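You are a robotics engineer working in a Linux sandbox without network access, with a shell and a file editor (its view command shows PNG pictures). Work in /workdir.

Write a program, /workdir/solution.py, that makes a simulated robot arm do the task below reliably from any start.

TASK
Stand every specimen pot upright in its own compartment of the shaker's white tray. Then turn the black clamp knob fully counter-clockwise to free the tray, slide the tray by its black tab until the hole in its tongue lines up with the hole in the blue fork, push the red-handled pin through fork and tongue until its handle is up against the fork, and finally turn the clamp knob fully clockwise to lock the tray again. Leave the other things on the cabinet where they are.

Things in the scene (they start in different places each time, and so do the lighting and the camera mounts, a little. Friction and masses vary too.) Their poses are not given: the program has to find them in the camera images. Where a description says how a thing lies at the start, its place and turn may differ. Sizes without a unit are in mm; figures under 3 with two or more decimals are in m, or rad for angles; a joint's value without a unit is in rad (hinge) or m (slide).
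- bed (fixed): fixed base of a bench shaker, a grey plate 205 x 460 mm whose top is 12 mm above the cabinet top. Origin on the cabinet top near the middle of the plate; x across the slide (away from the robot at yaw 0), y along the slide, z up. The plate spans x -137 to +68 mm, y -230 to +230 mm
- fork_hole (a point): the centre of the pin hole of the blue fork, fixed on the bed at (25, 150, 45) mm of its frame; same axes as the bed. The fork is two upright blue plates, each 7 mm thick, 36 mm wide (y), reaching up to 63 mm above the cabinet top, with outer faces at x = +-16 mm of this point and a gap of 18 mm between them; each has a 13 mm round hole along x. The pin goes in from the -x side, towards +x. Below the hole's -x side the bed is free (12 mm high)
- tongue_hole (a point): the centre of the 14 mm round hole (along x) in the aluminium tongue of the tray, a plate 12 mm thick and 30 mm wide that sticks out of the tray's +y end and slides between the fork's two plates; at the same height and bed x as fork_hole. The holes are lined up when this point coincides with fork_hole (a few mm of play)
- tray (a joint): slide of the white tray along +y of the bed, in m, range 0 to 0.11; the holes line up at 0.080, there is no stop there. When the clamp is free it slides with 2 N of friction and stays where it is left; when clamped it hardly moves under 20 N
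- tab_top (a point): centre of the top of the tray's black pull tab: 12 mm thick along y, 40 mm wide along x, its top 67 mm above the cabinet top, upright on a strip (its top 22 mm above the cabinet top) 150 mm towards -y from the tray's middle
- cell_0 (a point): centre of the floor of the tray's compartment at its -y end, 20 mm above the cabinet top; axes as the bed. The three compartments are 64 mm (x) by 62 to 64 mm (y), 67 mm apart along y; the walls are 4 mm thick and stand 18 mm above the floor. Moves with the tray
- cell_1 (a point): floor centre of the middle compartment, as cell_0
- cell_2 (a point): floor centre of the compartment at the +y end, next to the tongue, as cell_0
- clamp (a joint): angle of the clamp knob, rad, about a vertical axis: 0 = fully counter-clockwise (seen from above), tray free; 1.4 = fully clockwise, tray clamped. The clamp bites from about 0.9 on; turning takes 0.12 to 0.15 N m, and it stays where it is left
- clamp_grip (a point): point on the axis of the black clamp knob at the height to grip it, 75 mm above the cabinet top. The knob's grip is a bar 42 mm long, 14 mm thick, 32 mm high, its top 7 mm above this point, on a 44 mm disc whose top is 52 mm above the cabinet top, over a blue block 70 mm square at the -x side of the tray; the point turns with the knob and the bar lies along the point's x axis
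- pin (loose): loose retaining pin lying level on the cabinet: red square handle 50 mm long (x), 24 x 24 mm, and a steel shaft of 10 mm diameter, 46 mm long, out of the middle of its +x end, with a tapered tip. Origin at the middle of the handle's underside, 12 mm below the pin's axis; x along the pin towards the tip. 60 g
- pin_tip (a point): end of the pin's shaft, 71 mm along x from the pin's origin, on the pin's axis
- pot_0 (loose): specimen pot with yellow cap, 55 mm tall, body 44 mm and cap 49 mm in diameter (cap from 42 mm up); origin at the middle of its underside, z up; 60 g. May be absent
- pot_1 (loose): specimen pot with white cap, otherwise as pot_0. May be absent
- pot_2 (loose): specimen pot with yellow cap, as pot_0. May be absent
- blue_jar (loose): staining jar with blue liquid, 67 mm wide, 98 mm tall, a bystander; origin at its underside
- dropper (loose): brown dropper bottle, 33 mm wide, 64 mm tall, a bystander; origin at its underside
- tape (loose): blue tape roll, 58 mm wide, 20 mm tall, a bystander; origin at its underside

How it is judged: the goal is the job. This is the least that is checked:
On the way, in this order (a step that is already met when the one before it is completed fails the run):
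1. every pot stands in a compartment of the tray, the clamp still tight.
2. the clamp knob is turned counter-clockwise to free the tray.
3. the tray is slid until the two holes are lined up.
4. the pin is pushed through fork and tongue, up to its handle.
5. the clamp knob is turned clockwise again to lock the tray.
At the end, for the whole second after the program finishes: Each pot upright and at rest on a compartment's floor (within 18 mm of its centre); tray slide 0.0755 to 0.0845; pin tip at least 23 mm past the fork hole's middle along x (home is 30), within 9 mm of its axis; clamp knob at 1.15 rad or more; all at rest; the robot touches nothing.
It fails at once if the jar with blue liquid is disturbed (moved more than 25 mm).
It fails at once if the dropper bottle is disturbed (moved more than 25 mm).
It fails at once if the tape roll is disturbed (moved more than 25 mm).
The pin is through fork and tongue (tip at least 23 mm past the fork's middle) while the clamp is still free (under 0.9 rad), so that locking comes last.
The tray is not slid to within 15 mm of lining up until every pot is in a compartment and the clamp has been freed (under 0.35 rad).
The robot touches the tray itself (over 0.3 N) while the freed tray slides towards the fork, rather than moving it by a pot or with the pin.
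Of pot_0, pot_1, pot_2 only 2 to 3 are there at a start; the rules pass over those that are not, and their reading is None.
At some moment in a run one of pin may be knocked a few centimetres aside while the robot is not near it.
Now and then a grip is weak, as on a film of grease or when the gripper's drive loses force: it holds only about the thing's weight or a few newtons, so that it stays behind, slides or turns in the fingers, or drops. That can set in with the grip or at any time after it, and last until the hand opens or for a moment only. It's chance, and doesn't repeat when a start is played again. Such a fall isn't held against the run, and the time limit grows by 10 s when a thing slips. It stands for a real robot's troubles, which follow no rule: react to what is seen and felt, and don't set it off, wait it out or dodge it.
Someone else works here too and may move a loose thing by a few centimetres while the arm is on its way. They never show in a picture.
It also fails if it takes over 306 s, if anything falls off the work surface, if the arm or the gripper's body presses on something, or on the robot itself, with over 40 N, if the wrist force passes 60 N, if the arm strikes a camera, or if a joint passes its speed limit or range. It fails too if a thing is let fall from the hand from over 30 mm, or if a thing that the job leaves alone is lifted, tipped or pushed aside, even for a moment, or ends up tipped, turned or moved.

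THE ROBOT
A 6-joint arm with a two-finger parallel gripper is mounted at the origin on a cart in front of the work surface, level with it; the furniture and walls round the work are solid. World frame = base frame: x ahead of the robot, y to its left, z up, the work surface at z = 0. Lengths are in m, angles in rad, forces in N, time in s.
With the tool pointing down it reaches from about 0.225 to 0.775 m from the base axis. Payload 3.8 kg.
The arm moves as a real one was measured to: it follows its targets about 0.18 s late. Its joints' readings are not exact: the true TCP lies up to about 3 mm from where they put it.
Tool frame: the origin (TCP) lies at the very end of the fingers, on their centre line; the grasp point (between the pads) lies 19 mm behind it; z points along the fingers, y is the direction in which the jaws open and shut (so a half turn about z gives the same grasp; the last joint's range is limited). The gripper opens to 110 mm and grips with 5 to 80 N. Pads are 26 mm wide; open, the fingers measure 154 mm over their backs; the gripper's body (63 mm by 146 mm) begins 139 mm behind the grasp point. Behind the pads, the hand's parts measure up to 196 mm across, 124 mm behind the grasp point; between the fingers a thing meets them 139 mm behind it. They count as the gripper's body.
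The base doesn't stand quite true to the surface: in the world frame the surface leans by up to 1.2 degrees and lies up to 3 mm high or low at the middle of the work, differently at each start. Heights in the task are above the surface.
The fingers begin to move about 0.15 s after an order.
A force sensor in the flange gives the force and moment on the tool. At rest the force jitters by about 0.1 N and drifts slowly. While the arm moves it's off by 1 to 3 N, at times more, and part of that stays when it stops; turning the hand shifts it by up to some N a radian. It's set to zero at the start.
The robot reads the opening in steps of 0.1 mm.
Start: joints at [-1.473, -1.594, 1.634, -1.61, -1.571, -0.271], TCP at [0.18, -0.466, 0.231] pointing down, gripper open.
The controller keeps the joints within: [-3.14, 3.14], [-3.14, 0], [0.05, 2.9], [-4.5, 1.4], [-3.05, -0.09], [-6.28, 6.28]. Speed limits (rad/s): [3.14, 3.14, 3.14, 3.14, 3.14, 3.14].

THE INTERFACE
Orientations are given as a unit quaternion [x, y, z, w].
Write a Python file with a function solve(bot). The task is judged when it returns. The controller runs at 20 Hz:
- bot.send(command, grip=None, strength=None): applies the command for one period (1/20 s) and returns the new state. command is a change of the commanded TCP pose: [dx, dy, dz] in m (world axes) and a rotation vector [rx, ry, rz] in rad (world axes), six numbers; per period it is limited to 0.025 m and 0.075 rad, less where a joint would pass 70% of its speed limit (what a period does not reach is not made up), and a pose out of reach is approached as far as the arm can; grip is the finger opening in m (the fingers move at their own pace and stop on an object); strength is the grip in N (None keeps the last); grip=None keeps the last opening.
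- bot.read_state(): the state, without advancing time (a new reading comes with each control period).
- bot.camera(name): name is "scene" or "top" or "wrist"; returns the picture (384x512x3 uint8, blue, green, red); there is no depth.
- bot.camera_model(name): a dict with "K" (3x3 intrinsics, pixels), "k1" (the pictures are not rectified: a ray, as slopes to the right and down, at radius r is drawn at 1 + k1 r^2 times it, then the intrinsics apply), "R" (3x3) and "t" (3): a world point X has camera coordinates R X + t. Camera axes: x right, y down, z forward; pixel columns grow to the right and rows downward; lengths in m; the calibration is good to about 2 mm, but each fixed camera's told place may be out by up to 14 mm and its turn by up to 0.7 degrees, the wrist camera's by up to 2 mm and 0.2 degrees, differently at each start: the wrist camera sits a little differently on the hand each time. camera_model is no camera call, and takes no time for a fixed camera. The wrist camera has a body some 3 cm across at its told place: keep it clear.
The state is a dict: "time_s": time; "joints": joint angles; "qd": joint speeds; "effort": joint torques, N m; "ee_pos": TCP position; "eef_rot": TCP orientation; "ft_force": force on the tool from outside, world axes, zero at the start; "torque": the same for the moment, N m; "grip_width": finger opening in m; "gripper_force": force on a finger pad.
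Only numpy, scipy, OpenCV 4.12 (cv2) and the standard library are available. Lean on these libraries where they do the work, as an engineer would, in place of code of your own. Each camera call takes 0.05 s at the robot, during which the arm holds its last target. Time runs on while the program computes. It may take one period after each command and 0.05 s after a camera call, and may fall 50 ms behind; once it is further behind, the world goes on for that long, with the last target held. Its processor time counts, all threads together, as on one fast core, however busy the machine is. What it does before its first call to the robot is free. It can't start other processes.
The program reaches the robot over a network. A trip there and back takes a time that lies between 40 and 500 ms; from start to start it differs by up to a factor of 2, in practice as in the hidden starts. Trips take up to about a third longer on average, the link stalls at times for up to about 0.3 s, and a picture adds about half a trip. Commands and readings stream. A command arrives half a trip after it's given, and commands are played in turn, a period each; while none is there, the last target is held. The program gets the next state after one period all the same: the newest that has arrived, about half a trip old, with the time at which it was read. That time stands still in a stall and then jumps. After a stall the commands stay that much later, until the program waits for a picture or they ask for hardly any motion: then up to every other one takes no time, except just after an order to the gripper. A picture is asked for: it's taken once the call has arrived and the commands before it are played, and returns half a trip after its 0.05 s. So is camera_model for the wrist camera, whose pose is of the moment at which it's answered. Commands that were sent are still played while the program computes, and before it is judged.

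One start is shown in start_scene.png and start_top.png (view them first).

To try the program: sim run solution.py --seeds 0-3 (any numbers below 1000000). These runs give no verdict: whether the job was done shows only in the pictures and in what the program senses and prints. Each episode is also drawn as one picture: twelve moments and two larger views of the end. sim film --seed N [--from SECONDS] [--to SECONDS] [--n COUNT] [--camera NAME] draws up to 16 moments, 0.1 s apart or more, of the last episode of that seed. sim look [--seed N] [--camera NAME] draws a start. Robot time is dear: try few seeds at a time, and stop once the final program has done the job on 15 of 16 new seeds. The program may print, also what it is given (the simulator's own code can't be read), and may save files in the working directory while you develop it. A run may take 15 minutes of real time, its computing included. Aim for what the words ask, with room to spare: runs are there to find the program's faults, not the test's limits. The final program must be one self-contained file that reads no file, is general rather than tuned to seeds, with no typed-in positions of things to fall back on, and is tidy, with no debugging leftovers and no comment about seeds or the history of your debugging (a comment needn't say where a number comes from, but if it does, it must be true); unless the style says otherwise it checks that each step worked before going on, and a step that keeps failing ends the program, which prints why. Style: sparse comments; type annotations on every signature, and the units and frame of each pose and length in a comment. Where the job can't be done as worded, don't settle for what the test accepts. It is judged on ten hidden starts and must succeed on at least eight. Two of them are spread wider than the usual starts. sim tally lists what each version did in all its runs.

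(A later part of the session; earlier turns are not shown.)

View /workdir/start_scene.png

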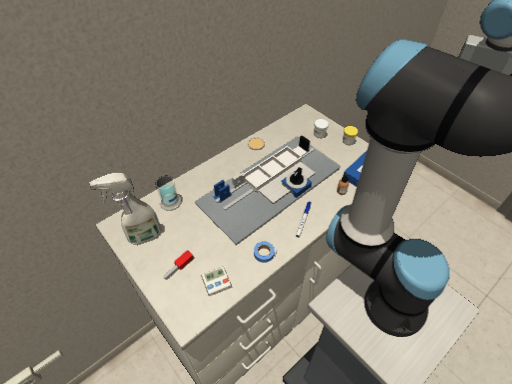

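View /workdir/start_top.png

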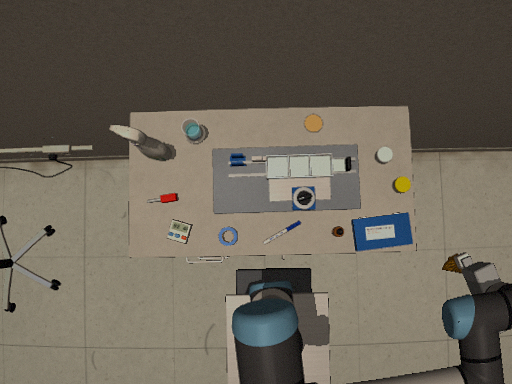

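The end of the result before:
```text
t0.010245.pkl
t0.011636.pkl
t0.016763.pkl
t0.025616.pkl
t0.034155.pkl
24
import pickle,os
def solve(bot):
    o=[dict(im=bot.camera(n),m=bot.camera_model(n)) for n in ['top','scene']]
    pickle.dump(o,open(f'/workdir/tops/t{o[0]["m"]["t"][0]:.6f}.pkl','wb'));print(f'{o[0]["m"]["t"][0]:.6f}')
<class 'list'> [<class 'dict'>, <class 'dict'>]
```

```bash
cd /workdir && mkdir -p tops2 && sed 's#/tops/#/tops2/#' dev/p2.py > dev/p3.py && sim run dev/p3.py --seeds 205,300-339 | grep -E "^ +[0-9-]" | tr -d ' ' | tr '\n' ' '; cat > dev/b0.py <<'E'
import sys,pickle,glob;sys.path.insert(0,'.')
from solution import *
out=[]
for f in sorted(glob.glob('tops2/*'))+sorted(glob.glob('tops/*')):
    t,s=pickle.load(open(f,'rb'))
    top=make_view(t['im'],t['m'],Arm.camera_of(t['m']));side=make_view(s['im'],s['m'],Arm.camera_of(s['m']))
    bed,score=match_bed(top,(0.5,0,0),(0.3,0.45),np.radians(np.arange(-36,37,2)))
    tray=match_tray(top.within(bed))
    fit=fit_edges([top],shaker_outline(tray,False),bed,(0.01,0.01,0,0,0,0.03,0.01),(3,2,1.5))
    tray+=fit.slide;top=top.within(fit.pose);side=side.within(fit.pose)
    top=replace(top,image=top.image*white_balance(top,tray));side=replace(side,image=side.image*white_balance(side,tray))
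    b=find_bottle(side);pin,ps=match_pin(top,(0,0,0),CABINET)
    print(f,round(score,2),round(fit.support,2),len(find_pots(top)),None if b is None else (b*1e3).round(),None if b is None else (apply(fit.pose,b)*1e3).round(),(pin[:2,3]*1e3).round(),round(ps,2),(fit.pose[:2,3]*1e3).round(),round(np.degrees(yaw_of(fit.pose))))
    out.append((f,top,side,fit.pose,tray))
pickle.dump(out,open('data/starts.pkl','wb'))
E
python3 dev/b0.py
```

```text
0.063987 0.055864 0.053448 0.023225 0.048693 0.041202 0.034204 0.020564 0.050271 0.027359 0.042121 0.048982 0.040178 0.042914 0.053292 0.046551 0.036294 0.046043 0.018909 0.021206 0.049809 0.049275 0.045035 0.034449 0.023120 0.067038 0.044657 0.078299 0.013089 0.036030 0.045167 0.033154 0.021650 0.035461 0.043750 0.052207 0.025762 0.046790 0.061950 0.001068 0.051823 tops2/t0.001068.pkl 2.49 0.85 2 [ 54. 358.   0.] [598. 363.   0.] [-72. 294.] 0.88 [592.   0.] 8
tops2/t0.013089.pkl 2.66 0.8 2 [ -5. 471.   0.] [608. 371.   0.] [-20. 342.] 0.91 [563. -98.] -6
tops2/t0.018909.pkl 2.07 0.79 5 [ 51. 362.   0.] [585. 365.   0.] [-10. 370.] 0.79 [565.   1.] 5
tops2/t0.020564.pkl 1.76 0.84 3 [ 90. 350.   0.] [609. 369.   0.] [ 18. 382.] 0.88 [554.  12.] 6
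tops2/t0.021206.pkl 2.19 0.81 2 [-14. 358.   0.] [592. 374.   0.] [-136.  320.] 0.48 [568.  17.] -6
tops2/t0.021650.pkl 2.7 0.8 2 [ 25. 362.   0.] [594. 352.   0.] [-68. 386.] 0.85 [546.  -7.] -4
tops2/t0.023120.pkl 2.7 0.8 3 [ 63. 377.   0.] [599. 382.   0.] [-58. 358.] 0.9 [563.   1.] 4
tops2/t0.023225.pkl 2.73 0.81 2 [-21. 357.   0.] [576. 371.   0.] [-112.  358.] 0.82 [606.  14.] 1
tops2/t0.025762.pkl 2.39 0.8 3 [ 40. 365.   0.] [606. 358.   0.] [-186.  396.] 0.89 [553.  -5.] -2
tops2/t0.027359.pkl 2.78 0.8 3 [ 21. 367.   0.] [601. 370.   0.] [-150.  316.] 0.9 [580.   3.] 0
tops2/t0.033154.pkl 2.56 0.73 2 None None [-102.  408.] 0.9 [581. -86.] -5
tops2/t0.034204.pkl 2.8 0.81 3 [ 22. 353.   0.] [609. 389.   0.] [-130.  372.] 0.91 [590.  36.] 0
tops2/t0.034449.pkl 1.71 0.8 5 [-20. 356.   0.] [573. 372.   0.] [-212.  374.] 0.75 [571.  15.] -4
tops2/t0.035461.pkl 2.34 0.82 3 [ 72. 386.   0.] [596. 371.   0.] [-50. 256.] 0.81 [541. -18.] 3
tops2/t0.036030.pkl 2.64 0.77 2 [ 27. 384.   0.] [590. 376.   0.] [-144.  396.] 0.94 [583.  -9.] 3
tops2/t0.036294.pkl 2.34 0.81 4 [ 18. 335.   0.] [579. 364.   0.] [-76. 370.] 0.9 [581.  28.] 3
tops2/t0.040178.pkl 2.44 0.84 3 [ 81. 359.   0.] [614. 377.   0.] [-48. 274.] 0.89 [556.  13.] 4
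tops2/t0.041202.pkl 1.96 0.86 3 [ 49. 371.   0.] [611. 363.   0.] [-82. 398.] 0.88 [552.  -6.] -2
tops2/t0.042121.pkl 2.68 0.83 2 [ 67. 397.   0.] [631. 372.   0.] [-60. 336.] 0.86 [578. -27.] 2
tops2/t0.042914.pkl 2.7 0.82 2 [ 65. 420.   0.] [587. 377.   0.] [-72. 348.] 0.9 [578. -47.] 8
tops2/t0.043750.pkl 1.66 0.83 2 [ 63. 335.   0.] [625. 362.   0.] [-166.  354.] 0.79 [587.  23.] 4
tops2/t0.044657.pkl 2.32 0.87 3 [ 87. 363.   0.] [617. 392.   0.] [-100.  374.] 0.91 [546.  26.] 3
tops2/t0.045035.pkl 2.64 0.86 2 [ 10. 359.   0.] [601. 361.   0.] [-126.  368.] 0.92 [547.   6.] -7
tops2/t0.045167.pkl 1.84 0.79 2 [119. 381.   0.] [619. 384.   0.] [ 14. 368.] 0.78 [553. -10.] 8
tops2/t0.046043.pkl 2.83 0.8 3 None None [-136.  318.] 0.93 [591. -43.] 0
tops2/t0.046551.pkl 2.34 0.84 2 [ 21. 354.   0.] [604. 377.   0.] [-142.  326.] 0.8 [592.  22.] 1
tops2/t0.046790.pkl 2.68 0.86 2 [-29. 378.   0.] [600. 353.   0.] [-128.  306.] 0.91 [582. -26.] -7
tops2/t0.048693.pkl 2.73 0.85 2 [ -2. 380.   0.] [603. 357.   0.] [-60. 316.] 0.9 [579. -23.] -4
tops2/t0.048982.pkl 2.67 0.78 2 [-17. 410.   0.] [590. 366.   0.] [-172.  422.] 0.91 [580. -45.] -4
tops2/t0.049275.pkl 2.74 0.86 3 [  6. 347.   0.] [576. 368.   0.] [-136.  408.] 0.92 [585.  21.] 3
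tops2/t0.049809.pkl 2.71 0.85 3 [ 51. 389.   0.] [593. 370.   0.] [-66. 398.] 0.91 [578. -22.] 5
tops2/t0.050271.pkl 2.36 0.85 3 None None [-80. 370.] 0.85 [588.  35.] 6
tops2/t0.051823.pkl 2.43 0.8 4 [ 48. 301.   0.] [575. 361.   0.] [-14. 354.] 0.79 [557.  56.] 6
tops2/t0.052207.pkl 2.26 0.84 3 [-11. 338.   0.] [581. 392.   0.] [-228.  344.] 0.88 [579.  54.] -2
tops2/t0.053292.pkl 2.76 0.88 3 [ 31. 322.   0.] [604. 360.   0.] [-98. 290.] 0.92 [566.  38.] -1
tops2/t0.053448.pkl 2.67 0.82 2 [ 87. 412.   0.] [603. 373.   0.] [-28. 400.] 0.87 [570. -47.] 7
tops2/t0.055864.pkl 2.01 0.83 2 [-14. 388.   0.] [592. 373.   0.] [-84. 408.] 0.86 [579. -14.] -4
tops2/t0.061950.pkl 2.24 0.83 4 [ 80. 369.   0.] [596. 374.   0.] [-34. 342.] 0.88 [563.  -2.] 7
tops2/t0.063987.pkl 2.7 0.83 3 None None [-132.  386.] 0.91 [598. -26.] -5
tops2/t0.067038.pkl 2.65 0.8 2 [  54. -581.    0.] [ 587. -564.    0.] [-130.  350.] 0.92 [568.  19.] -3
tops2/t0.078299.pkl 2.62 0.75 3 [ 90. 353.   0.] [612. 373.   0.] [-12. 416.] 0.92 [563.  13.] 7
tops/t0.010245.pkl 2.69 0.81 2 [-29. 322.   0.] [593. 368.   0.] [-192.  348.] 0.92 [584.  45.] -7
tops/t0.011636.pkl 2.7 0.79 3 [ -2. 407.   0.] [610. 383.   0.] [-96. 328.] 0.92 [595. -24.] -2
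tops/t0.016763.pkl 2.19 0.79 3 [ 25. 416.   0.] [587. 362.   0.] [-16. 338.] 0.76 [551. -53.] -2
tops/t0.025616.pkl 2.69 0.76 2 [ 75. 375.   0.] [610. 364.   0.] [-182.  388.] 0.92 [542. -12.] 1
tops/t0.034155.pkl 2.38 0.75 3 [-29. 334.   0.] [611. 369.   0.] [-230.  164.] 0.83 [601.  34.] -7
tops/t0.035374.pkl 2.52 0.78 2 [ 87. 348.   0.] [608. 375.   0.] [-68. 312.] 0.88 [534.  24.] 2
tops/t0.037669.pkl 2.63 0.81 2 [  7. 351.   0.] [599. 370.   0.] [-108.  338.] 0.9 [558.  21.] -6
tops/t0.040252.pkl 2.72 0.77 3 [-29. 413.   0.] [586. 372.   0.] [-148.  394.] 0.9 [612. -41.] 0
tops/t0.041902.pkl 2.67 0.84 3 [  9. 359.   0.] [556. 379.   0.] [-96. 324.] 0.9 [560.  19.] 2
tops/t0.043616.pkl 2.77 0.79 3 [ 31. 399.   0.] [597. 384.   0.] [-80. 416.] 0.9 [551. -13.] -2
tops/t0.044065.pkl 2.69 0.8 2 [-14. 364.   0.] [587. 371.   0.] [-192.  170.] 0.9 [555.   8.] -7
tops/t0.044720.pkl 2.52 0.83 3 [-26. 400.   0.] [613. 377.   0.] [-170.  326.] 0.83 [597. -23.] -6
tops/t0.044754.pkl 2.53 0.86 3 [ 46. 346.   0.] [612. 361.   0.] [-72. 288.] 0.91 [548.  18.] -3
tops/t0.048631.pkl 2.68 0.78 3 [ 33. 405.   0.] [595. 386.   0.] [-104.  444.] 0.92 [584. -20.] 3
tops/t0.053371.pkl 2.49 0.86 2 [ 51. 365.   0.] [591. 391.   0.] [-136.  366.] 0.89 [559.  23.] 3
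tops/t0.061303.pkl 2.07 0.84 3 [ 69. 359.   0.] [599. 368.   0.] [-40. 302.] 0.8 [570.   4.] 6
tops/t0.061744.pkl 2.77 0.73 2 [ 13. 342.   0.] [594. 372.   0.] [-204.  394.] 0.92 [563.  32.] -3
tops/t0.063562.pkl 2.71 0.88 3 [ 10. 398.   0.] [592. 382.   0.] [-136.  312.] 0.83 [584. -16.] 0
tops/t0.065950.pkl 2.81 0.83 2 [ -8. 356.   0.] [592. 361.   0.] [-168.  402.] 0.94 [575.   5.] -4
tops/t0.067906.pkl 1.86 0.79 3 [ 22. 408.   0.] [618. 382.   0.] [-152.  342.] 0.87 [579. -25.] -2
tops/t0.069107.pkl 2.72 0.83 2 [ 84. 335.   0.] [604. 392.   0.] [-78. 372.] 0.9 [559.  50.] 7
tops/t0.071100.pkl 2.52 0.84 3 [-14. 337.   0.] [602. 369.   0.] [-168.  364.] 0.9 [577.  32.] -7
tops/t0.072023.pkl 2.8 0.81 3 [ 73. 430.   0.] [605. 382.   0.] [ -2. 344.] 0.85 [535. -48.] 0
tops/t0.072648.pkl 2.28 0.8 3 [ 15. 347.   0.] [607. 372.   0.] [-94. 422.] 0.9 [613.  24.] 4
```

```bash
cd /workdir && cat > dev/b1.py <<'E'
import sys,pickle,glob;sys.path.insert(0,'.')
from solution import *
D=pickle.load(open('data/starts.pkl','rb'));T=[]
for f,top,side,bed,tray in D:
    pots=[p for p in find_pots(top) if not inside(POTS_BOX,p-(0,tray,0),.01)]
    raw=find_pots(top)
    if len(raw)>3:
        print(f,len(pots),[(p[:2]*1e3).round() for p in raw])
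        im=np.clip(top.image*1.3,0,255).astype(np.uint8);im=cv2.resize(im,None,fx=2,fy=2)
        for p in raw: cv2.circle(im,tuple(int(2*v) for v in top.project(p+(0,0,.055))),24,(0,0,255),1)
        T.append(im[180:560,220:900])
while len(T)%2: T.append(T[0]*0)
cv2.imwrite('m.png',np.vstack([np.hstack(T[i:i+2]) for i in range(0,len(T),2)]))
T=[]
for f,top,side,bed,tray in D:
    u,v=side.project(apply(np.linalg.inv(bed),np.array([.6,.372,.1]))).astype(int)
    im=np.clip(side.image,0,255).astype(np.uint8)
    T.append(cv2.resize(cv2.getRectSubPix(im,(80,100),(float(u+8),float(v))),None,fx=1.7,fy=1.7))
while len(T)%11: T.append(T[0]*0)
cv2.imwrite('m2.png',np.vstack([np.hstack(T[i:i+11]) for i in range(0,len(T),11)]))
E
python3 dev/b1.py
```

View /workdir/m.png

View /workdir/m2.png

```text
tops2/t0.018909.pkl 5 [array([-166., -378.]), array([-116., -298.]), array([ -22., -282.]), array([-218.,  148.]), array([134., 274.])]
tops2/t0.034449.pkl 5 [array([ -16., -284.]), array([  44., -396.]), array([-106., -296.]), array([-214.,  142.]), array([-76., 360.])]
tops2/t0.036294.pkl 4 [array([ -94., -334.]), array([  -2., -326.]), array([-206., -340.]), array([ 90., 266.])]
tops2/t0.051823.pkl 4 [array([  -2., -306.]), array([ -66., -362.]), array([-130., -286.]), array([112., 236.])]
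tops2/t0.061950.pkl 4 [array([-184., -288.]), array([  24., -350.]), array([-130., -378.]), array([132., 258.])]
```

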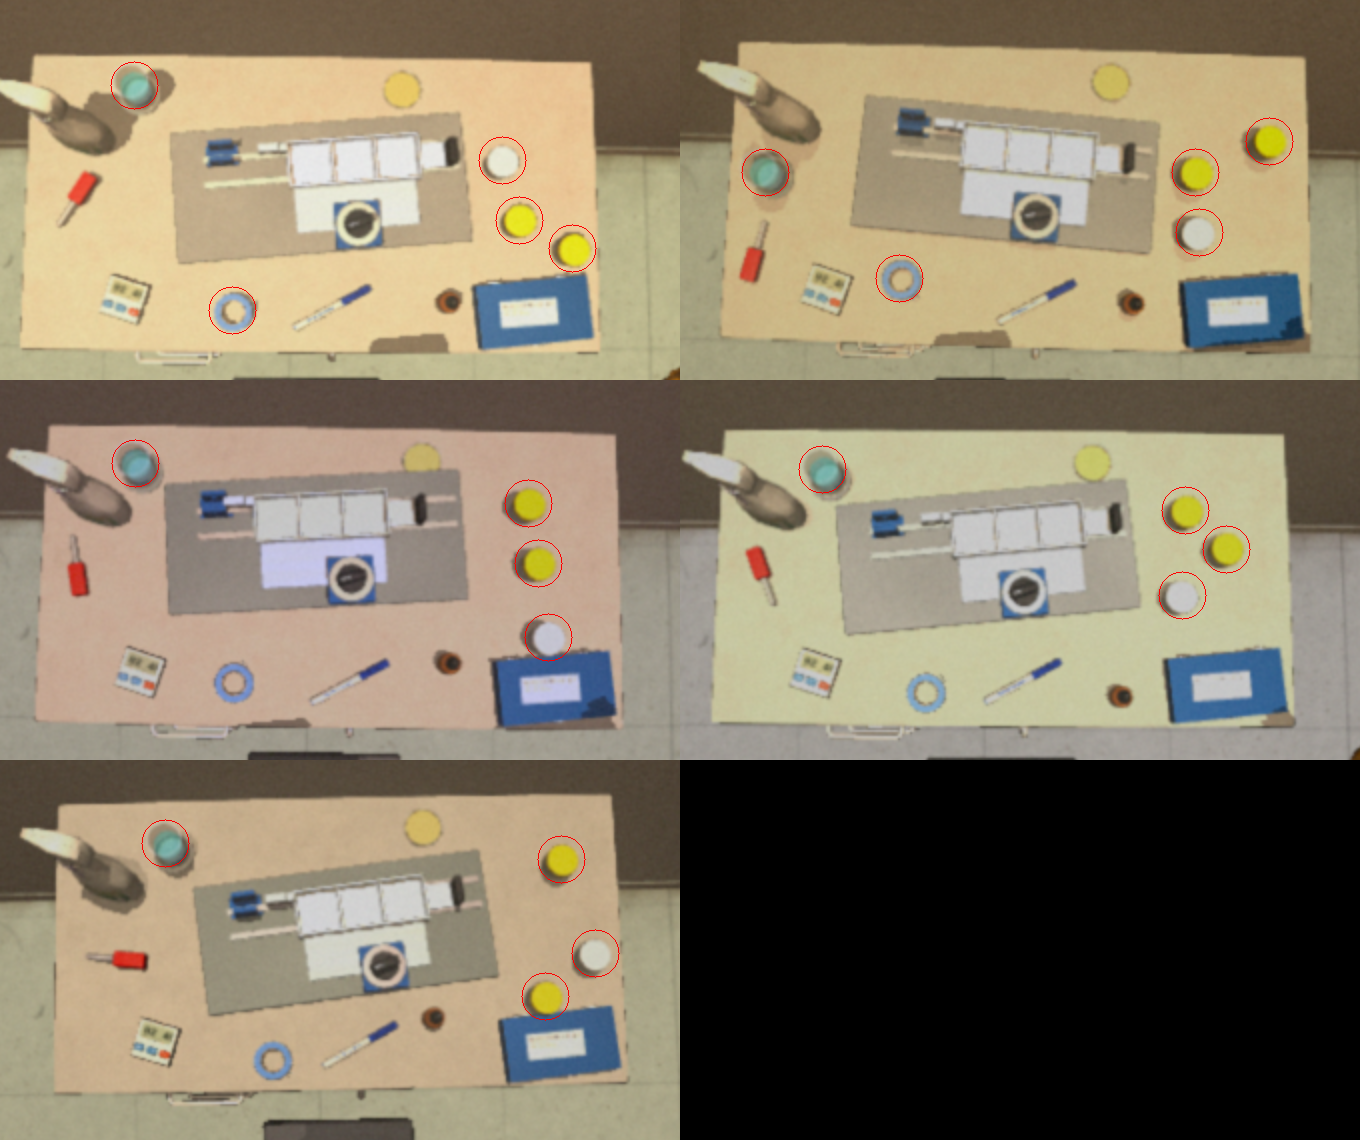

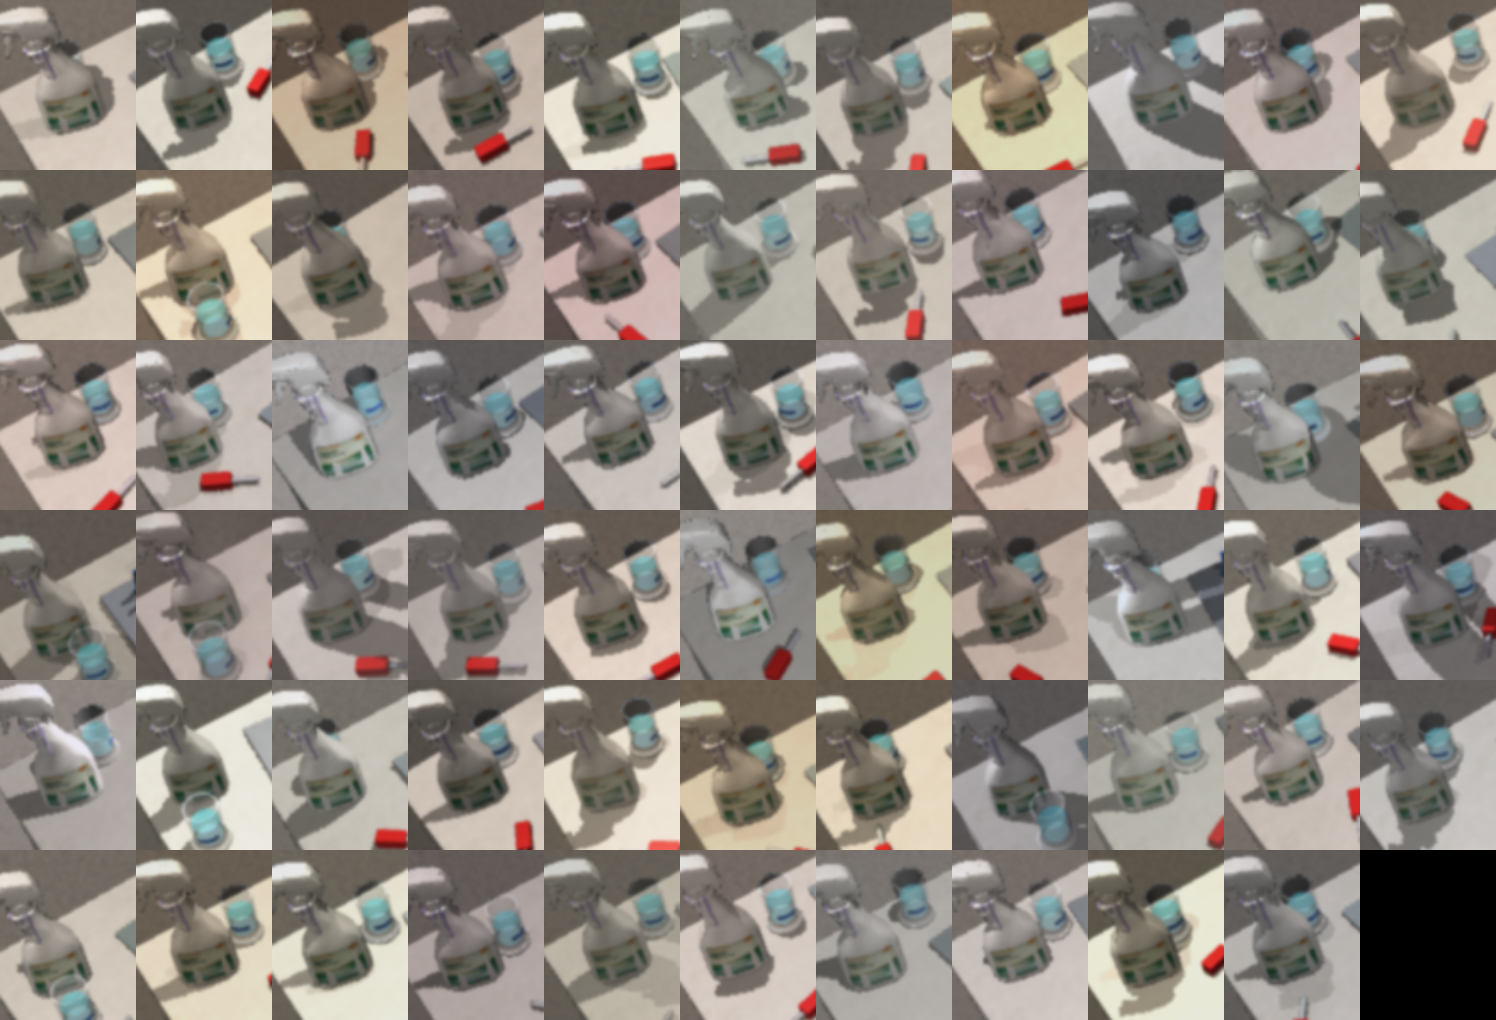

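```bash
cd /workdir && mkdir -p tops3 && sed 's#/tops/#/tops3/#' dev/p2.py > dev/p3.py && sim run dev/p3.py --seeds 400-479 >/dev/null; sed -e "s#sorted(glob.glob('tops2/\*'))+sorted(glob.glob('tops/\*'))#sorted(glob.glob('tops3/*'))#" -e 's#starts.pkl#starts3.pkl#' dev/b0.py > dev/b03.py; python3 dev/b03.py | awk '{print $2,$3}' | sort -n | head -4;  cat > dev/b2.py <<'E'
import sys,pickle,glob;sys.path.insert(0,'.')
from solution import *
D=pickle.load(open('data/starts.pkl','rb'));R=[]
for f,top,side,bed,tray in D:
    step=2*MM;points=grid((0,0,0),CABINET,step);col=top.sample(points+(0,0,POT_HEIGHT))
    rim=match_rims(col,step);cc=match_cap_colour(col,step)
    for p in peaks(points,rim,.6):
        i=np.unravel_index(np.linalg.norm(points-p,axis=-1).argmin(),rim.shape)
        g=grid(p+(0,0,POT_HEIGHT),(.02,.02),step);r=np.linalg.norm((g-p)[...,:2],axis=-1);l=np.log(top.sample(g)+12)
        ch=np.dstack([l[...,0]-l[...,2],l[...,1]-l[...,2]])
        d=ch[r<.019];w=apply(bed,p)
        kind='pot' if p[1]<-.24 and cc[i]>.7 else 'knob' if inside(BLOCK,p) else 'oth'
        R.append((kind,*np.round([rim[i],cc[i],*d.mean(0),np.linalg.norm(d.std(0)),l[r<.019].mean(-1).std(),p[0],p[1]],3),f[-12:-4]))
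P=np.array([r[1:9] for r in R if r[0]=='pot']);np.set_printoptions(precision=3,suppress=True,linewidth=150)
for n,Q in (('white',P[P[:,2]>-.6]),('yellow',P[P[:,2]<=-.6])): print(n,len(Q));print(np.percentile(Q,[0,5,50,95,100],axis=0))
O=[r for r in R if r[0]=='oth']
for r in sorted(O,key=lambda r:-r[1]*r[2])[:22]: print(*r)
print()
for r in sorted(O,key=lambda r:r[5])[:25]: print(*r)
E
python3 dev/b2.py
```

```text
1.57 0.88
1.76 0.83
1.81 0.84
1.81 0.85
white 49
[[ 0.772  1.    -0.088 -0.066  0.004  0.004 -0.206 -0.416]
 [ 0.873  1.    -0.073 -0.043  0.004  0.004 -0.166 -0.397]
 [ 0.928  1.    -0.001 -0.001  0.006  0.005 -0.062 -0.324]
 [ 0.967  1.     0.064  0.017  0.01   0.011  0.043 -0.283]
 [ 0.971  1.     0.096  0.049  0.033  0.036  0.112 -0.26 ]]
yellow 111
[[ 0.942  1.    -2.638 -0.198  0.021  0.01  -0.198 -0.42 ]
 [ 0.962  1.    -2.556 -0.182  0.035  0.014 -0.174 -0.402]
 [ 0.976  1.    -2.063 -0.083  0.109  0.038 -0.058 -0.324]
 [ 0.986  1.    -1.284  0.     0.145  0.051  0.068 -0.282]
 [ 0.993  1.    -1.032  0.002  0.314  0.087  0.108 -0.262]]
oth 0.982 1.0 -2.164 -0.087 0.129 0.045 -0.188 -0.13 0.042914
oth 0.945 1.0 -0.263 -0.076 0.16 0.147 -0.218 0.148 0.018909
oth 0.938 0.984 -0.285 -0.079 0.195 0.1 -0.212 0.142 0.034449
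oth 0.853 1.0 0.284 0.279 0.107 0.084 0.058 0.322 0.063562
oth 0.825 1.0 0.042 0.007 0.005 0.004 -0.198 -0.162 0.046043
oth 0.808 1.0 0.269 0.334 0.081 0.069 0.062 0.266 0.049275
oth 0.779 1.0 0.141 0.271 0.073 0.067 -0.076 0.36 0.034449
oth 0.729 1.0 0.284 0.287 0.067 0.084 0.126 0.282 0.020564
oth 0.771 0.922 0.215 0.295 0.125 0.084 0.134 0.258 0.061950
oth 0.949 0.678 -0.192 0.01 0.175 0.109 -0.222 0.128 0.023225
oth 0.952 0.637 -0.136 0.005 0.133 0.098 -0.236 0.11 0.051823
oth 0.768 0.759 0.199 0.323 0.069 0.074 0.074 0.278 0.023225
oth 0.936 0.596 -0.141 -0.018 0.14 0.093 -0.228 0.18 0.061303
oth 0.85 0.637 0.239 0.298 0.106 0.065 0.11 0.278 0.061303
oth 0.796 0.596 0.237 0.308 0.12 0.069 0.114 0.238 0.051823
oth 0.908 0.514 -0.088 0.009 0.139 0.127 -0.206 0.156 0.072023
oth 0.934 0.494 -0.055 -0.0 0.155 0.119 -0.236 0.122 0.021206
oth 0.754 0.576 0.338 0.303 0.056 0.074 -0.12 0.37 0.034155
oth 0.815 0.514 0.278 0.339 0.085 0.086 0.154 0.294 0.078299
oth 0.725 0.535 0.124 0.22 0.153 0.13 0.124 0.272 0.018909
oth 0.945 0.371 -0.206 -0.082 0.185 0.126 -0.22 0.14 0.061950
oth 0.941 0.371 -0.209 -0.055 0.166 0.122 -0.23 0.086 0.041902

oth 0.825 1.0 0.042 0.007 0.005 0.004 -0.198 -0.162 0.046043
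oth 0.982 0.0 -0.434 0.0 0.005 0.005 0.126 -0.058 0.072023
oth 0.969 0.0 -0.355 -0.001 0.006 0.005 0.106 -0.126 0.021206
oth 0.977 0.0 -0.564 -0.071 0.006 0.004 0.082 -0.146 0.034204
oth 0.98 0.0 -0.567 -0.1 0.006 0.004 0.112 -0.096 0.048693
oth 0.986 0.0 -0.594 -0.095 0.006 0.004 0.126 -0.124 0.037669
oth 0.813 0.0 -0.535 -0.01 0.006 0.005 0.078 -0.08 0.040252
oth 0.972 0.0 -0.703 -0.083 0.006 0.004 0.104 -0.152 0.041902
oth 0.946 0.0 -0.568 -0.157 0.007 0.006 0.108 -0.144 0.023120
oth 0.972 0.0 -0.596 -0.117 0.007 0.005 0.124 -0.114 0.035461
oth 0.98 0.0 -0.646 -0.126 0.007 0.005 0.096 -0.086 0.046790
oth 0.988 0.0 -0.617 0.001 0.007 0.004 0.122 -0.128 0.067038
oth 0.981 0.0 -0.643 -0.07 0.007 0.005 0.12 -0.118 0.043616
oth 0.969 0.0 -0.507 -0.087 0.007 0.004 0.082 -0.092 0.048631
oth 0.981 0.0 -0.497 -0.002 0.007 0.004 0.086 -0.132 0.061303
oth 0.976 0.0 -0.62 -0.113 0.007 0.005 0.106 -0.124 0.065950
oth 0.976 0.0 -0.654 -0.216 0.008 0.006 0.102 -0.03 0.013089
oth 0.969 0.0 -0.745 -0.139 0.008 0.005 0.1 -0.134 0.018909
oth 0.97 0.0 -0.64 -0.193 0.008 0.005 0.11 -0.144 0.020564
oth 0.975 0.0 -0.659 -0.233 0.008 0.005 0.13 -0.116 0.021650
oth 0.964 0.0 -0.746 -0.206 0.008 0.006 0.118 -0.142 0.053292
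oth 0.965 0.0 -0.601 -0.237 0.008 0.005 0.096 -0.106 0.055864
oth 0.978 0.0 -0.65 -0.124 0.008 0.005 0.104 -0.14 0.061950
oth 0.977 0.0 -0.783 -0.222 0.008 0.005 0.098 -0.14 0.078299
oth 0.972 0.0 -0.618 -0.181 0.008 0.005 0.104 -0.136 0.034155
```

```bash
cd /workdir && python3 - <<'E'
import sys;sys.path.insert(0,'dev')
from ed import *
rep('''    top = (radius > 0.015) & (radius < 0.022)
    yellow = (logs[..., 1] - logs[..., 0] > 0.7) & (logs[..., 2] - logs[..., 1] < 0.4)
    white = np.ptp(logs, axis=-1) < 0.3
''','''    top = radius < 0.022
    yellow = (logs[..., 1] - logs[..., 0] > 0.76) & (logs[..., 2] - logs[..., 1] < 0.4)
    white = np.ptp(logs, axis=-1) < 0.2
''')
rep("cover(level, radius < 0.022) - cover","cover(level, top) - cover")
rep("* no_shadow), 0.55, 0.8)","* no_shadow), 0.6, 0.85)")
save()
E
cat > dev/b2.py <<'E'
import sys,pickle,glob;sys.path.insert(0,'.')
from solution import *
D=pickle.load(open('data/starts.pkl','rb'))+pickle.load(open('data/starts3.pkl','rb'));R=[];from collections import Counter;C=Counter()
for f,top,side,bed,tray in D:
    step=2*MM;points=grid((0,0,0),CABINET,step);col=top.sample(points+(0,0,POT_HEIGHT))
    rim=match_rims(col,step);cc=match_cap_colour(col,step);sc=rim*cc
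    n=len([p for p in find_pots(top) if not inside(POTS_BOX,p-(0,tray,0),.01)]);C[n]+=1
    if n not in (2,3): print('BAD',f,n)
    for p in peaks(points,rim,.55):
        i=np.unravel_index(np.linalg.norm(points-p,axis=-1).argmin(),rim.shape)
        if inside(BLOCK,p): continue
        g=grid(p+(0,0,POT_HEIGHT),(.02,.02),step);r=np.linalg.norm((g-p)[...,:2],axis=-1);l=np.log(top.sample(g)+12)
        ch=np.dstack([l[...,0]-l[...,2],l[...,1]-l[...,2]]);d=ch[r<.019]
        s=sc[max(0,i[0]-2):i[0]+3,max(0,i[1]-2):i[1]+3].max()
        R.append((*np.round([s,rim[i],*d.mean(0),np.linalg.norm(d.std(0)),p[0],p[1]],3),f))
print(C)
print('lowest accepted');[print(*r) for r in sorted(r for r in R if r[0]>.7)[:8]]
print('highest rejected');[print(*r) for r in sorted((r for r in R if r[0]<=.7),reverse=True)[:8]]
print('accepted at y>-.24');[print(*r) for r in R if r[0]>.7 and r[6]>-.24]
print('rejected at y<-.24');[print(*r) for r in R if r[0]<=.7 and r[6]<-.24 and r[1]>.62]
print('petri G-B',sorted(r[3]-r[2] for r in R if r[0]<.7 and r[4]<.02)[-4:],'yellow',sorted(r[3]-r[2] for r in R if r[0]>.7 and r[2]<-.5)[:4])
E
python3 dev/b2.py
```

```text
Counter({2: 76, 3: 69})
lowest accepted
0.772 0.772 0.011 0.009 0.008 0.052 -0.346 tops2/t0.063987.pkl
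0.825 0.825 0.042 0.007 0.005 -0.198 -0.162 tops2/t0.046043.pkl
0.835 0.835 -0.008 -0.004 0.005 -0.156 -0.354 tops3/t0.034710.pkl
0.838 0.838 0.0 -0.0 0.004 -0.024 -0.304 tops3/t0.046630.pkl
0.854 0.854 -0.029 -0.002 0.005 -0.032 -0.386 tops3/t0.035043.pkl
0.858 0.858 -0.016 -0.042 0.006 -0.142 -0.292 tops/t0.069107.pkl
0.858 0.858 0.046 0.019 0.004 -0.01 -0.324 tops3/t0.020441.pkl
0.863 0.863 -0.01 -0.001 0.006 -0.08 -0.402 tops3/t0.035987.pkl
highest rejected
0.578 0.578 -0.019 -0.003 0.024 -0.004 -0.132 tops3/t0.071663.pkl
0.572 0.572 -0.013 0.0 0.011 -0.002 -0.128 tops3/t0.087109.pkl
0.564 0.564 -0.024 -0.005 0.027 -0.004 -0.17 tops2/t0.018909.pkl
0.558 0.558 -0.041 -0.012 0.049 -0.006 -0.128 tops2/t0.001068.pkl
0.557 0.557 -0.141 -0.122 0.008 0.036 0.342 tops/t0.044754.pkl
0.553 0.934 -0.055 -0.0 0.155 -0.236 0.122 tops2/t0.021206.pkl
0.551 0.551 -0.034 -0.029 0.009 0.048 0.364 tops3/t0.065127.pkl
0.5 0.892 -0.036 0.032 0.193 -0.214 0.162 tops/t0.061744.pkl
accepted at y>-.24
0.982 0.982 -2.164 -0.087 0.129 -0.188 -0.13 tops2/t0.042914.pkl
0.825 0.825 0.042 0.007 0.005 -0.198 -0.162 tops2/t0.046043.pkl
0.942 0.942 -0.07 -0.003 0.005 -0.206 -0.174 tops3/t0.025905.pkl
0.987 0.987 -2.446 -0.149 0.135 -0.204 -0.23 tops3/t0.028410.pkl
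0.975 0.975 -2.365 -0.039 0.13 0.13 -0.18 tops3/t0.031670.pkl
rejected at y<-.24
0.0 0.623 -0.085 -0.063 0.009 -0.022 -0.35 tops2/t0.050271.pkl
0.0 0.63 -0.079 -0.088 0.01 -0.02 -0.292 tops2/t0.053448.pkl
0.0 0.627 -0.052 -0.048 0.013 0.03 -0.35 tops/t0.025616.pkl
0.0 0.65 -0.024 -0.026 0.009 0.064 -0.328 tops/t0.044065.pkl
0.0 0.627 -0.023 -0.027 0.01 -0.048 -0.334 tops/t0.044065.pkl
0.0 0.667 -0.027 0.005 0.011 0.052 -0.452 tops3/t0.031966.pkl
0.0 0.636 -0.03 0.004 0.01 -0.068 -0.428 tops3/t0.031966.pkl
0.0 0.626 -0.029 0.006 0.01 0.022 -0.36 tops3/t0.031966.pkl
0.002 0.647 -0.015 -0.025 0.009 -0.068 -0.326 tops3/t0.052907.pkl
0.0 0.639 -0.003 -0.024 0.009 -0.188 -0.256 tops3/t0.052907.pkl
0.0 0.702 -0.042 -0.011 0.012 0.026 -0.298 tops3/t0.054503.pkl
0.0 0.68 -0.043 -0.01 0.012 -0.054 -0.37 tops3/t0.054503.pkl
petri G-B [np.float64(0.62), np.float64(0.633), np.float64(0.636), np.float64(0.667)] yellow [np.float64(0.933), np.float64(0.9989999999999999), np.float64(1.03), np.float64(1.109)]
```

```bash
cd /workdir && cat > dev/b4.py <<'E'
import sys,pickle,glob;sys.path.insert(0,'.')
from solution import *
D=pickle.load(open('data/starts.pkl','rb'))+pickle.load(open('data/starts3.pkl','rb'));T=[]
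for f,top,side,bed,tray in D:
    P=find_pots(top)
    if len(P)!=2: continue
    im=np.clip(top.image*1.15,0,255).astype(np.uint8)
    for p in P: cv2.circle(im,tuple(int(round(v)) for v in top.project(p+(0,0,.055))),2,(0,0,255),-1)
    u,v=top.within(np.linalg.inv(bed)).project(np.array([.5,-.27,.03]))
    T.append(cv2.resize(cv2.getRectSubPix(im,(120,150),(float(u),float(v))),None,fx=1.15,fy=1.15))
while len(T)%13: T.append(T[0]*0)
cv2.imwrite('m.png',np.vstack([np.hstack(T[i:i+13]) for i in range(0,len(T),13)]))
E
python3 dev/b4.py
cat > dev/b5.py <<'E'
import sys,pickle,glob;sys.path.insert(0,'.')
from solution import *
D=pickle.load(open('data/starts.pkl','rb'));T=[]
for k in [38,24,10,31,39,7,12,33,34,45,51,2]:
    f,top,side,bed,tray=D[k]
    pts=grid((.55,.3,.05),(.2,.22),2*MM);c=side.within(np.linalg.inv(bed)).sample(pts)[::-1,::-1]
    l=np.log(c+12);l=np.nan_to_num(l,nan=4);hp=l-cv2.GaussianBlur(l,(0,0),8)
    b,g,r=np.moveaxis(hp,-1,0)
    v=lambda x:np.dstack([np.clip(128+x*500,0,255)]*3)
    T.append(np.vstack([np.nan_to_num(c),v(g-r),v(g-b),v(g*.3)]))
cv2.imwrite('m2.png',np.hstack(T)[:, :].astype(np.uint8)[:,:2000])
E
python3 dev/b5.py
```

View /workdir/m.png

View /workdir/m2.png

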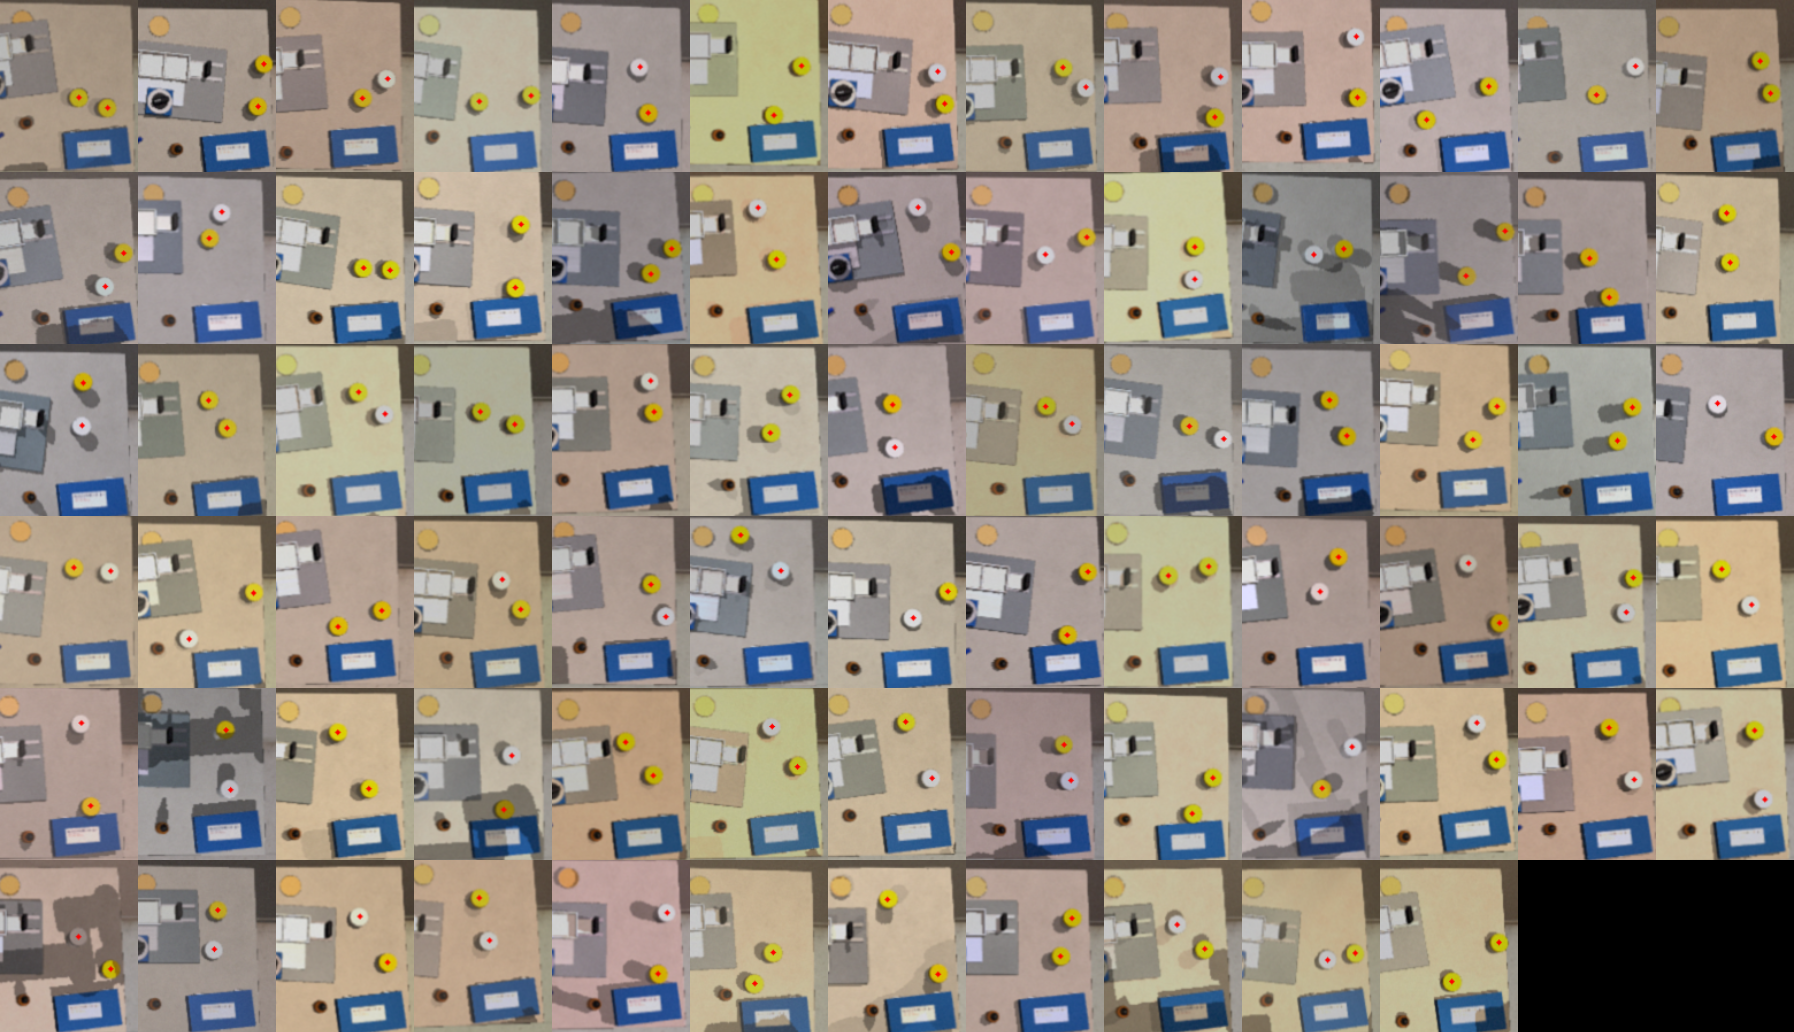

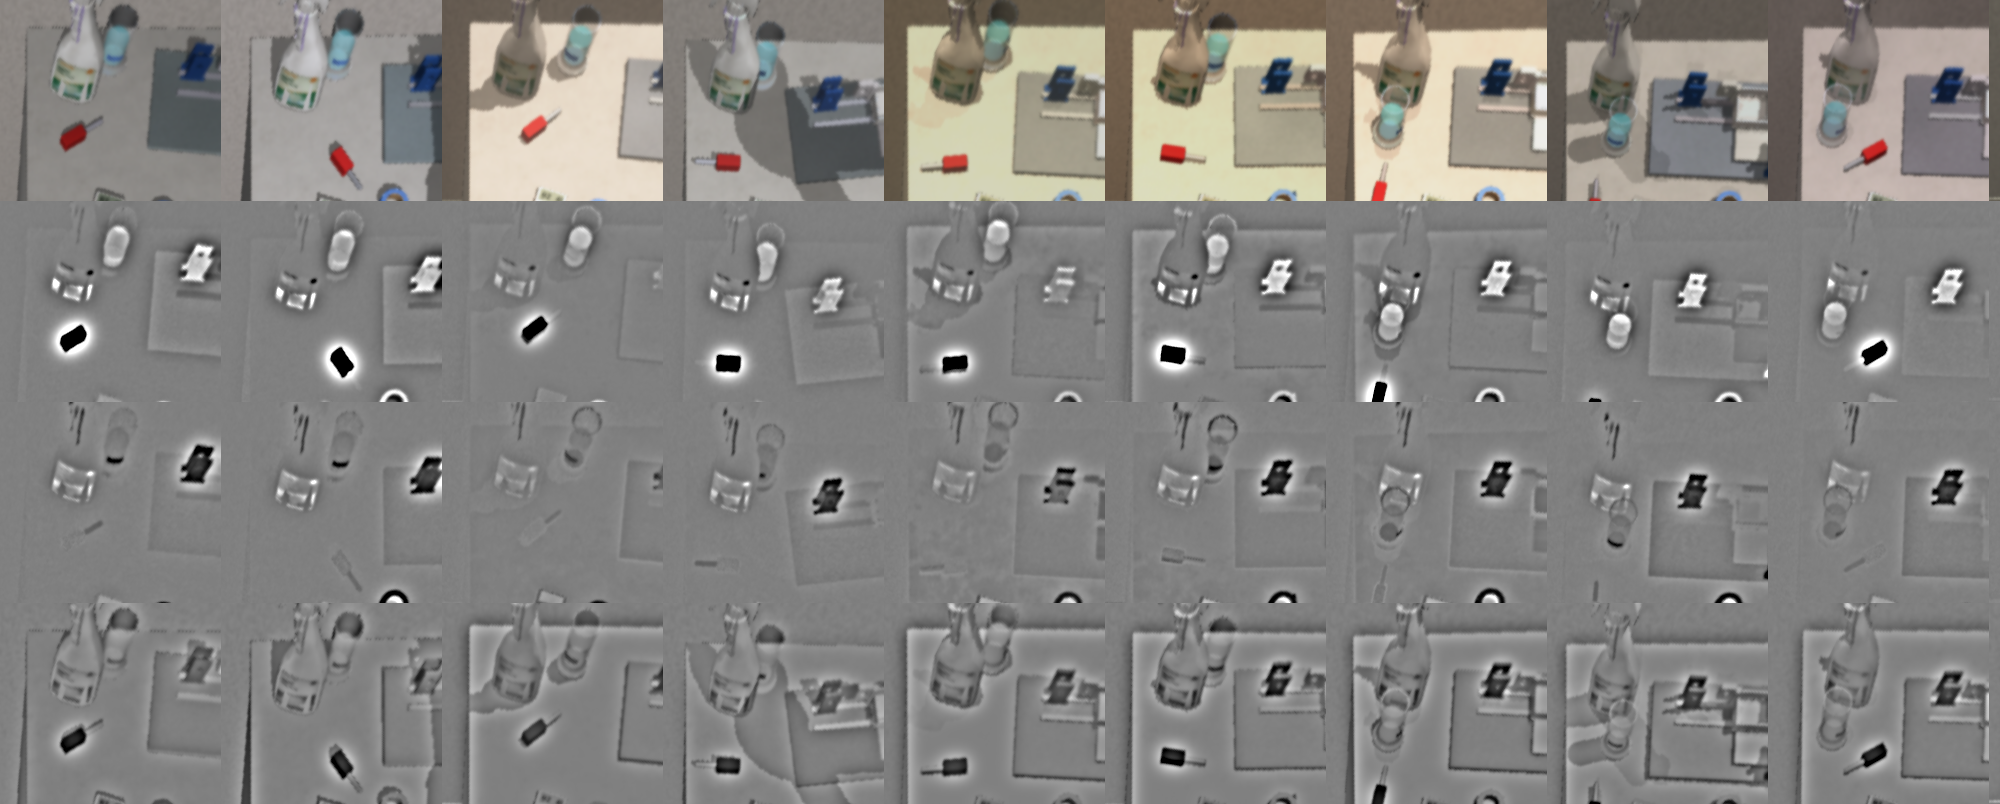

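```bash
cd /workdir && cat > dev/b6.py <<'E'
import sys,pickle,glob,time;sys.path.insert(0,'.')
from solution import *
D=pickle.load(open(sys.argv[1],'rb'))
def score(view,lo,hi,dk,k):
    points=grid((0,0,0.05),CABINET,3*MM)
    logs=np.log(np.nan_to_num(view.sample(points))+12)
    blue,green,red=np.moveaxis(logs,-1,0)
    out=lambda x:x-(cv2.medianBlur(np.uint8(np.clip(128+200*x,0,255)),k)-128.)/200
    lab=ramp(np.minimum(out(green-red),out(green-blue)),lo,hi)
    if dk: lab*=ramp(cv2.blur(green,(k,k))-green,0,dk)
    return points,cover(lab,np.ones((25,25)))
for lo,hi,dk,k in [(.02,.08,0,41),(.03,.08,0,41),(.02,.08,.2,41),(.02,.08,.2,25),(.03,.1,.2,25),(.02,.06,.1,25),(.03,.08,.1,15)]:
    R=[];W=[]
    for f,top,side,bed,tray in D:
        p,s=score(side,lo,hi,dk,k);w=apply(bed,p);near=np.linalg.norm(w[...,:2]-(.58,.39),axis=-1)<.1
        i=np.unravel_index((s*near).argmax(),s.shape);j=np.unravel_index((s*~near).argmax(),s.shape)
        b=(p[i]-side.eye())*(1,1,0);W.append(apply(bed,p[i]*(1,1,0)+.025*b/np.linalg.norm(b))[:2])
        R.append((s[i]/max(s[j],1e-3),s[i],s[j],*w[j][:2]))
    R=np.array(sorted(R));np.set_printoptions(precision=3,suppress=True);print(lo,hi,dk,k,'minscore',R[:,1].min().round(3),'maxother',R[:,2].max().round(3),np.mean(W,0),np.std(W,0),np.ptp(W,axis=0));print(R[:3])
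E
python3 dev/b6.py data/starts.pkl
```

```text
0.02 0.08 0 41 minscore 0.15 maxother 0.323 [0.607 0.372] [0.01 0.01] [0.054 0.043]
[[ 0.529  0.15   0.283  0.596 -0.404]
 [ 0.557  0.18   0.323  0.526 -0.399]
 [ 0.664  0.205  0.309  0.44  -0.416]]
0.03 0.08 0 41 minscore 0.133 maxother 0.308 [0.606 0.372] [0.01 0.01] [0.056 0.043]
[[ 0.499  0.133  0.266  0.593 -0.404]
 [ 0.538  0.166  0.308  0.526 -0.399]
 [ 0.591  0.175  0.296  0.437 -0.416]]
0.02 0.08 0.2 41 minscore 0.149 maxother 0.154 [0.607 0.372] [0.01 0.01] [0.054 0.043]
[[1.15  0.177 0.154 0.327 0.293]
 [1.524 0.2   0.131 0.326 0.28 ]
 [1.938 0.223 0.115 0.317 0.287]]
0.02 0.08 0.2 25 minscore 0.109 maxother 0.129 [0.607 0.372] [0.01 0.01] [0.054 0.044]
[[1.222 0.139 0.114 0.325 0.277]
 [1.316 0.169 0.129 0.327 0.293]
 [1.643 0.187 0.114 0.319 0.308]]
0.03 0.1 0.2 25 minscore 0.067 maxother 0.103 [0.606 0.372] [0.011 0.009] [0.054 0.04 ]
[[1.064 0.097 0.092 0.325 0.277]
 [1.432 0.148 0.103 0.324 0.293]
 [1.556 0.12  0.077 0.32  0.289]]
0.02 0.06 0.1 25 minscore 0.144 maxother 0.162 [0.607 0.372] [0.01 0.01] [0.054 0.044]
[[1.204 0.177 0.147 0.325 0.277]
 [1.363 0.221 0.162 0.327 0.293]
 [1.545 0.218 0.141 0.329 0.298]]
0.03 0.08 0.1 15 minscore 0.058 maxother 0.08 [0.606 0.372] [0.01 0.01] [0.053 0.041]
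[[1.54  0.123 0.08  0.307 0.291]
 [1.964 0.151 0.077 0.324 0.29 ]
 [2.007 0.148 0.074 0.326 0.286]]
```

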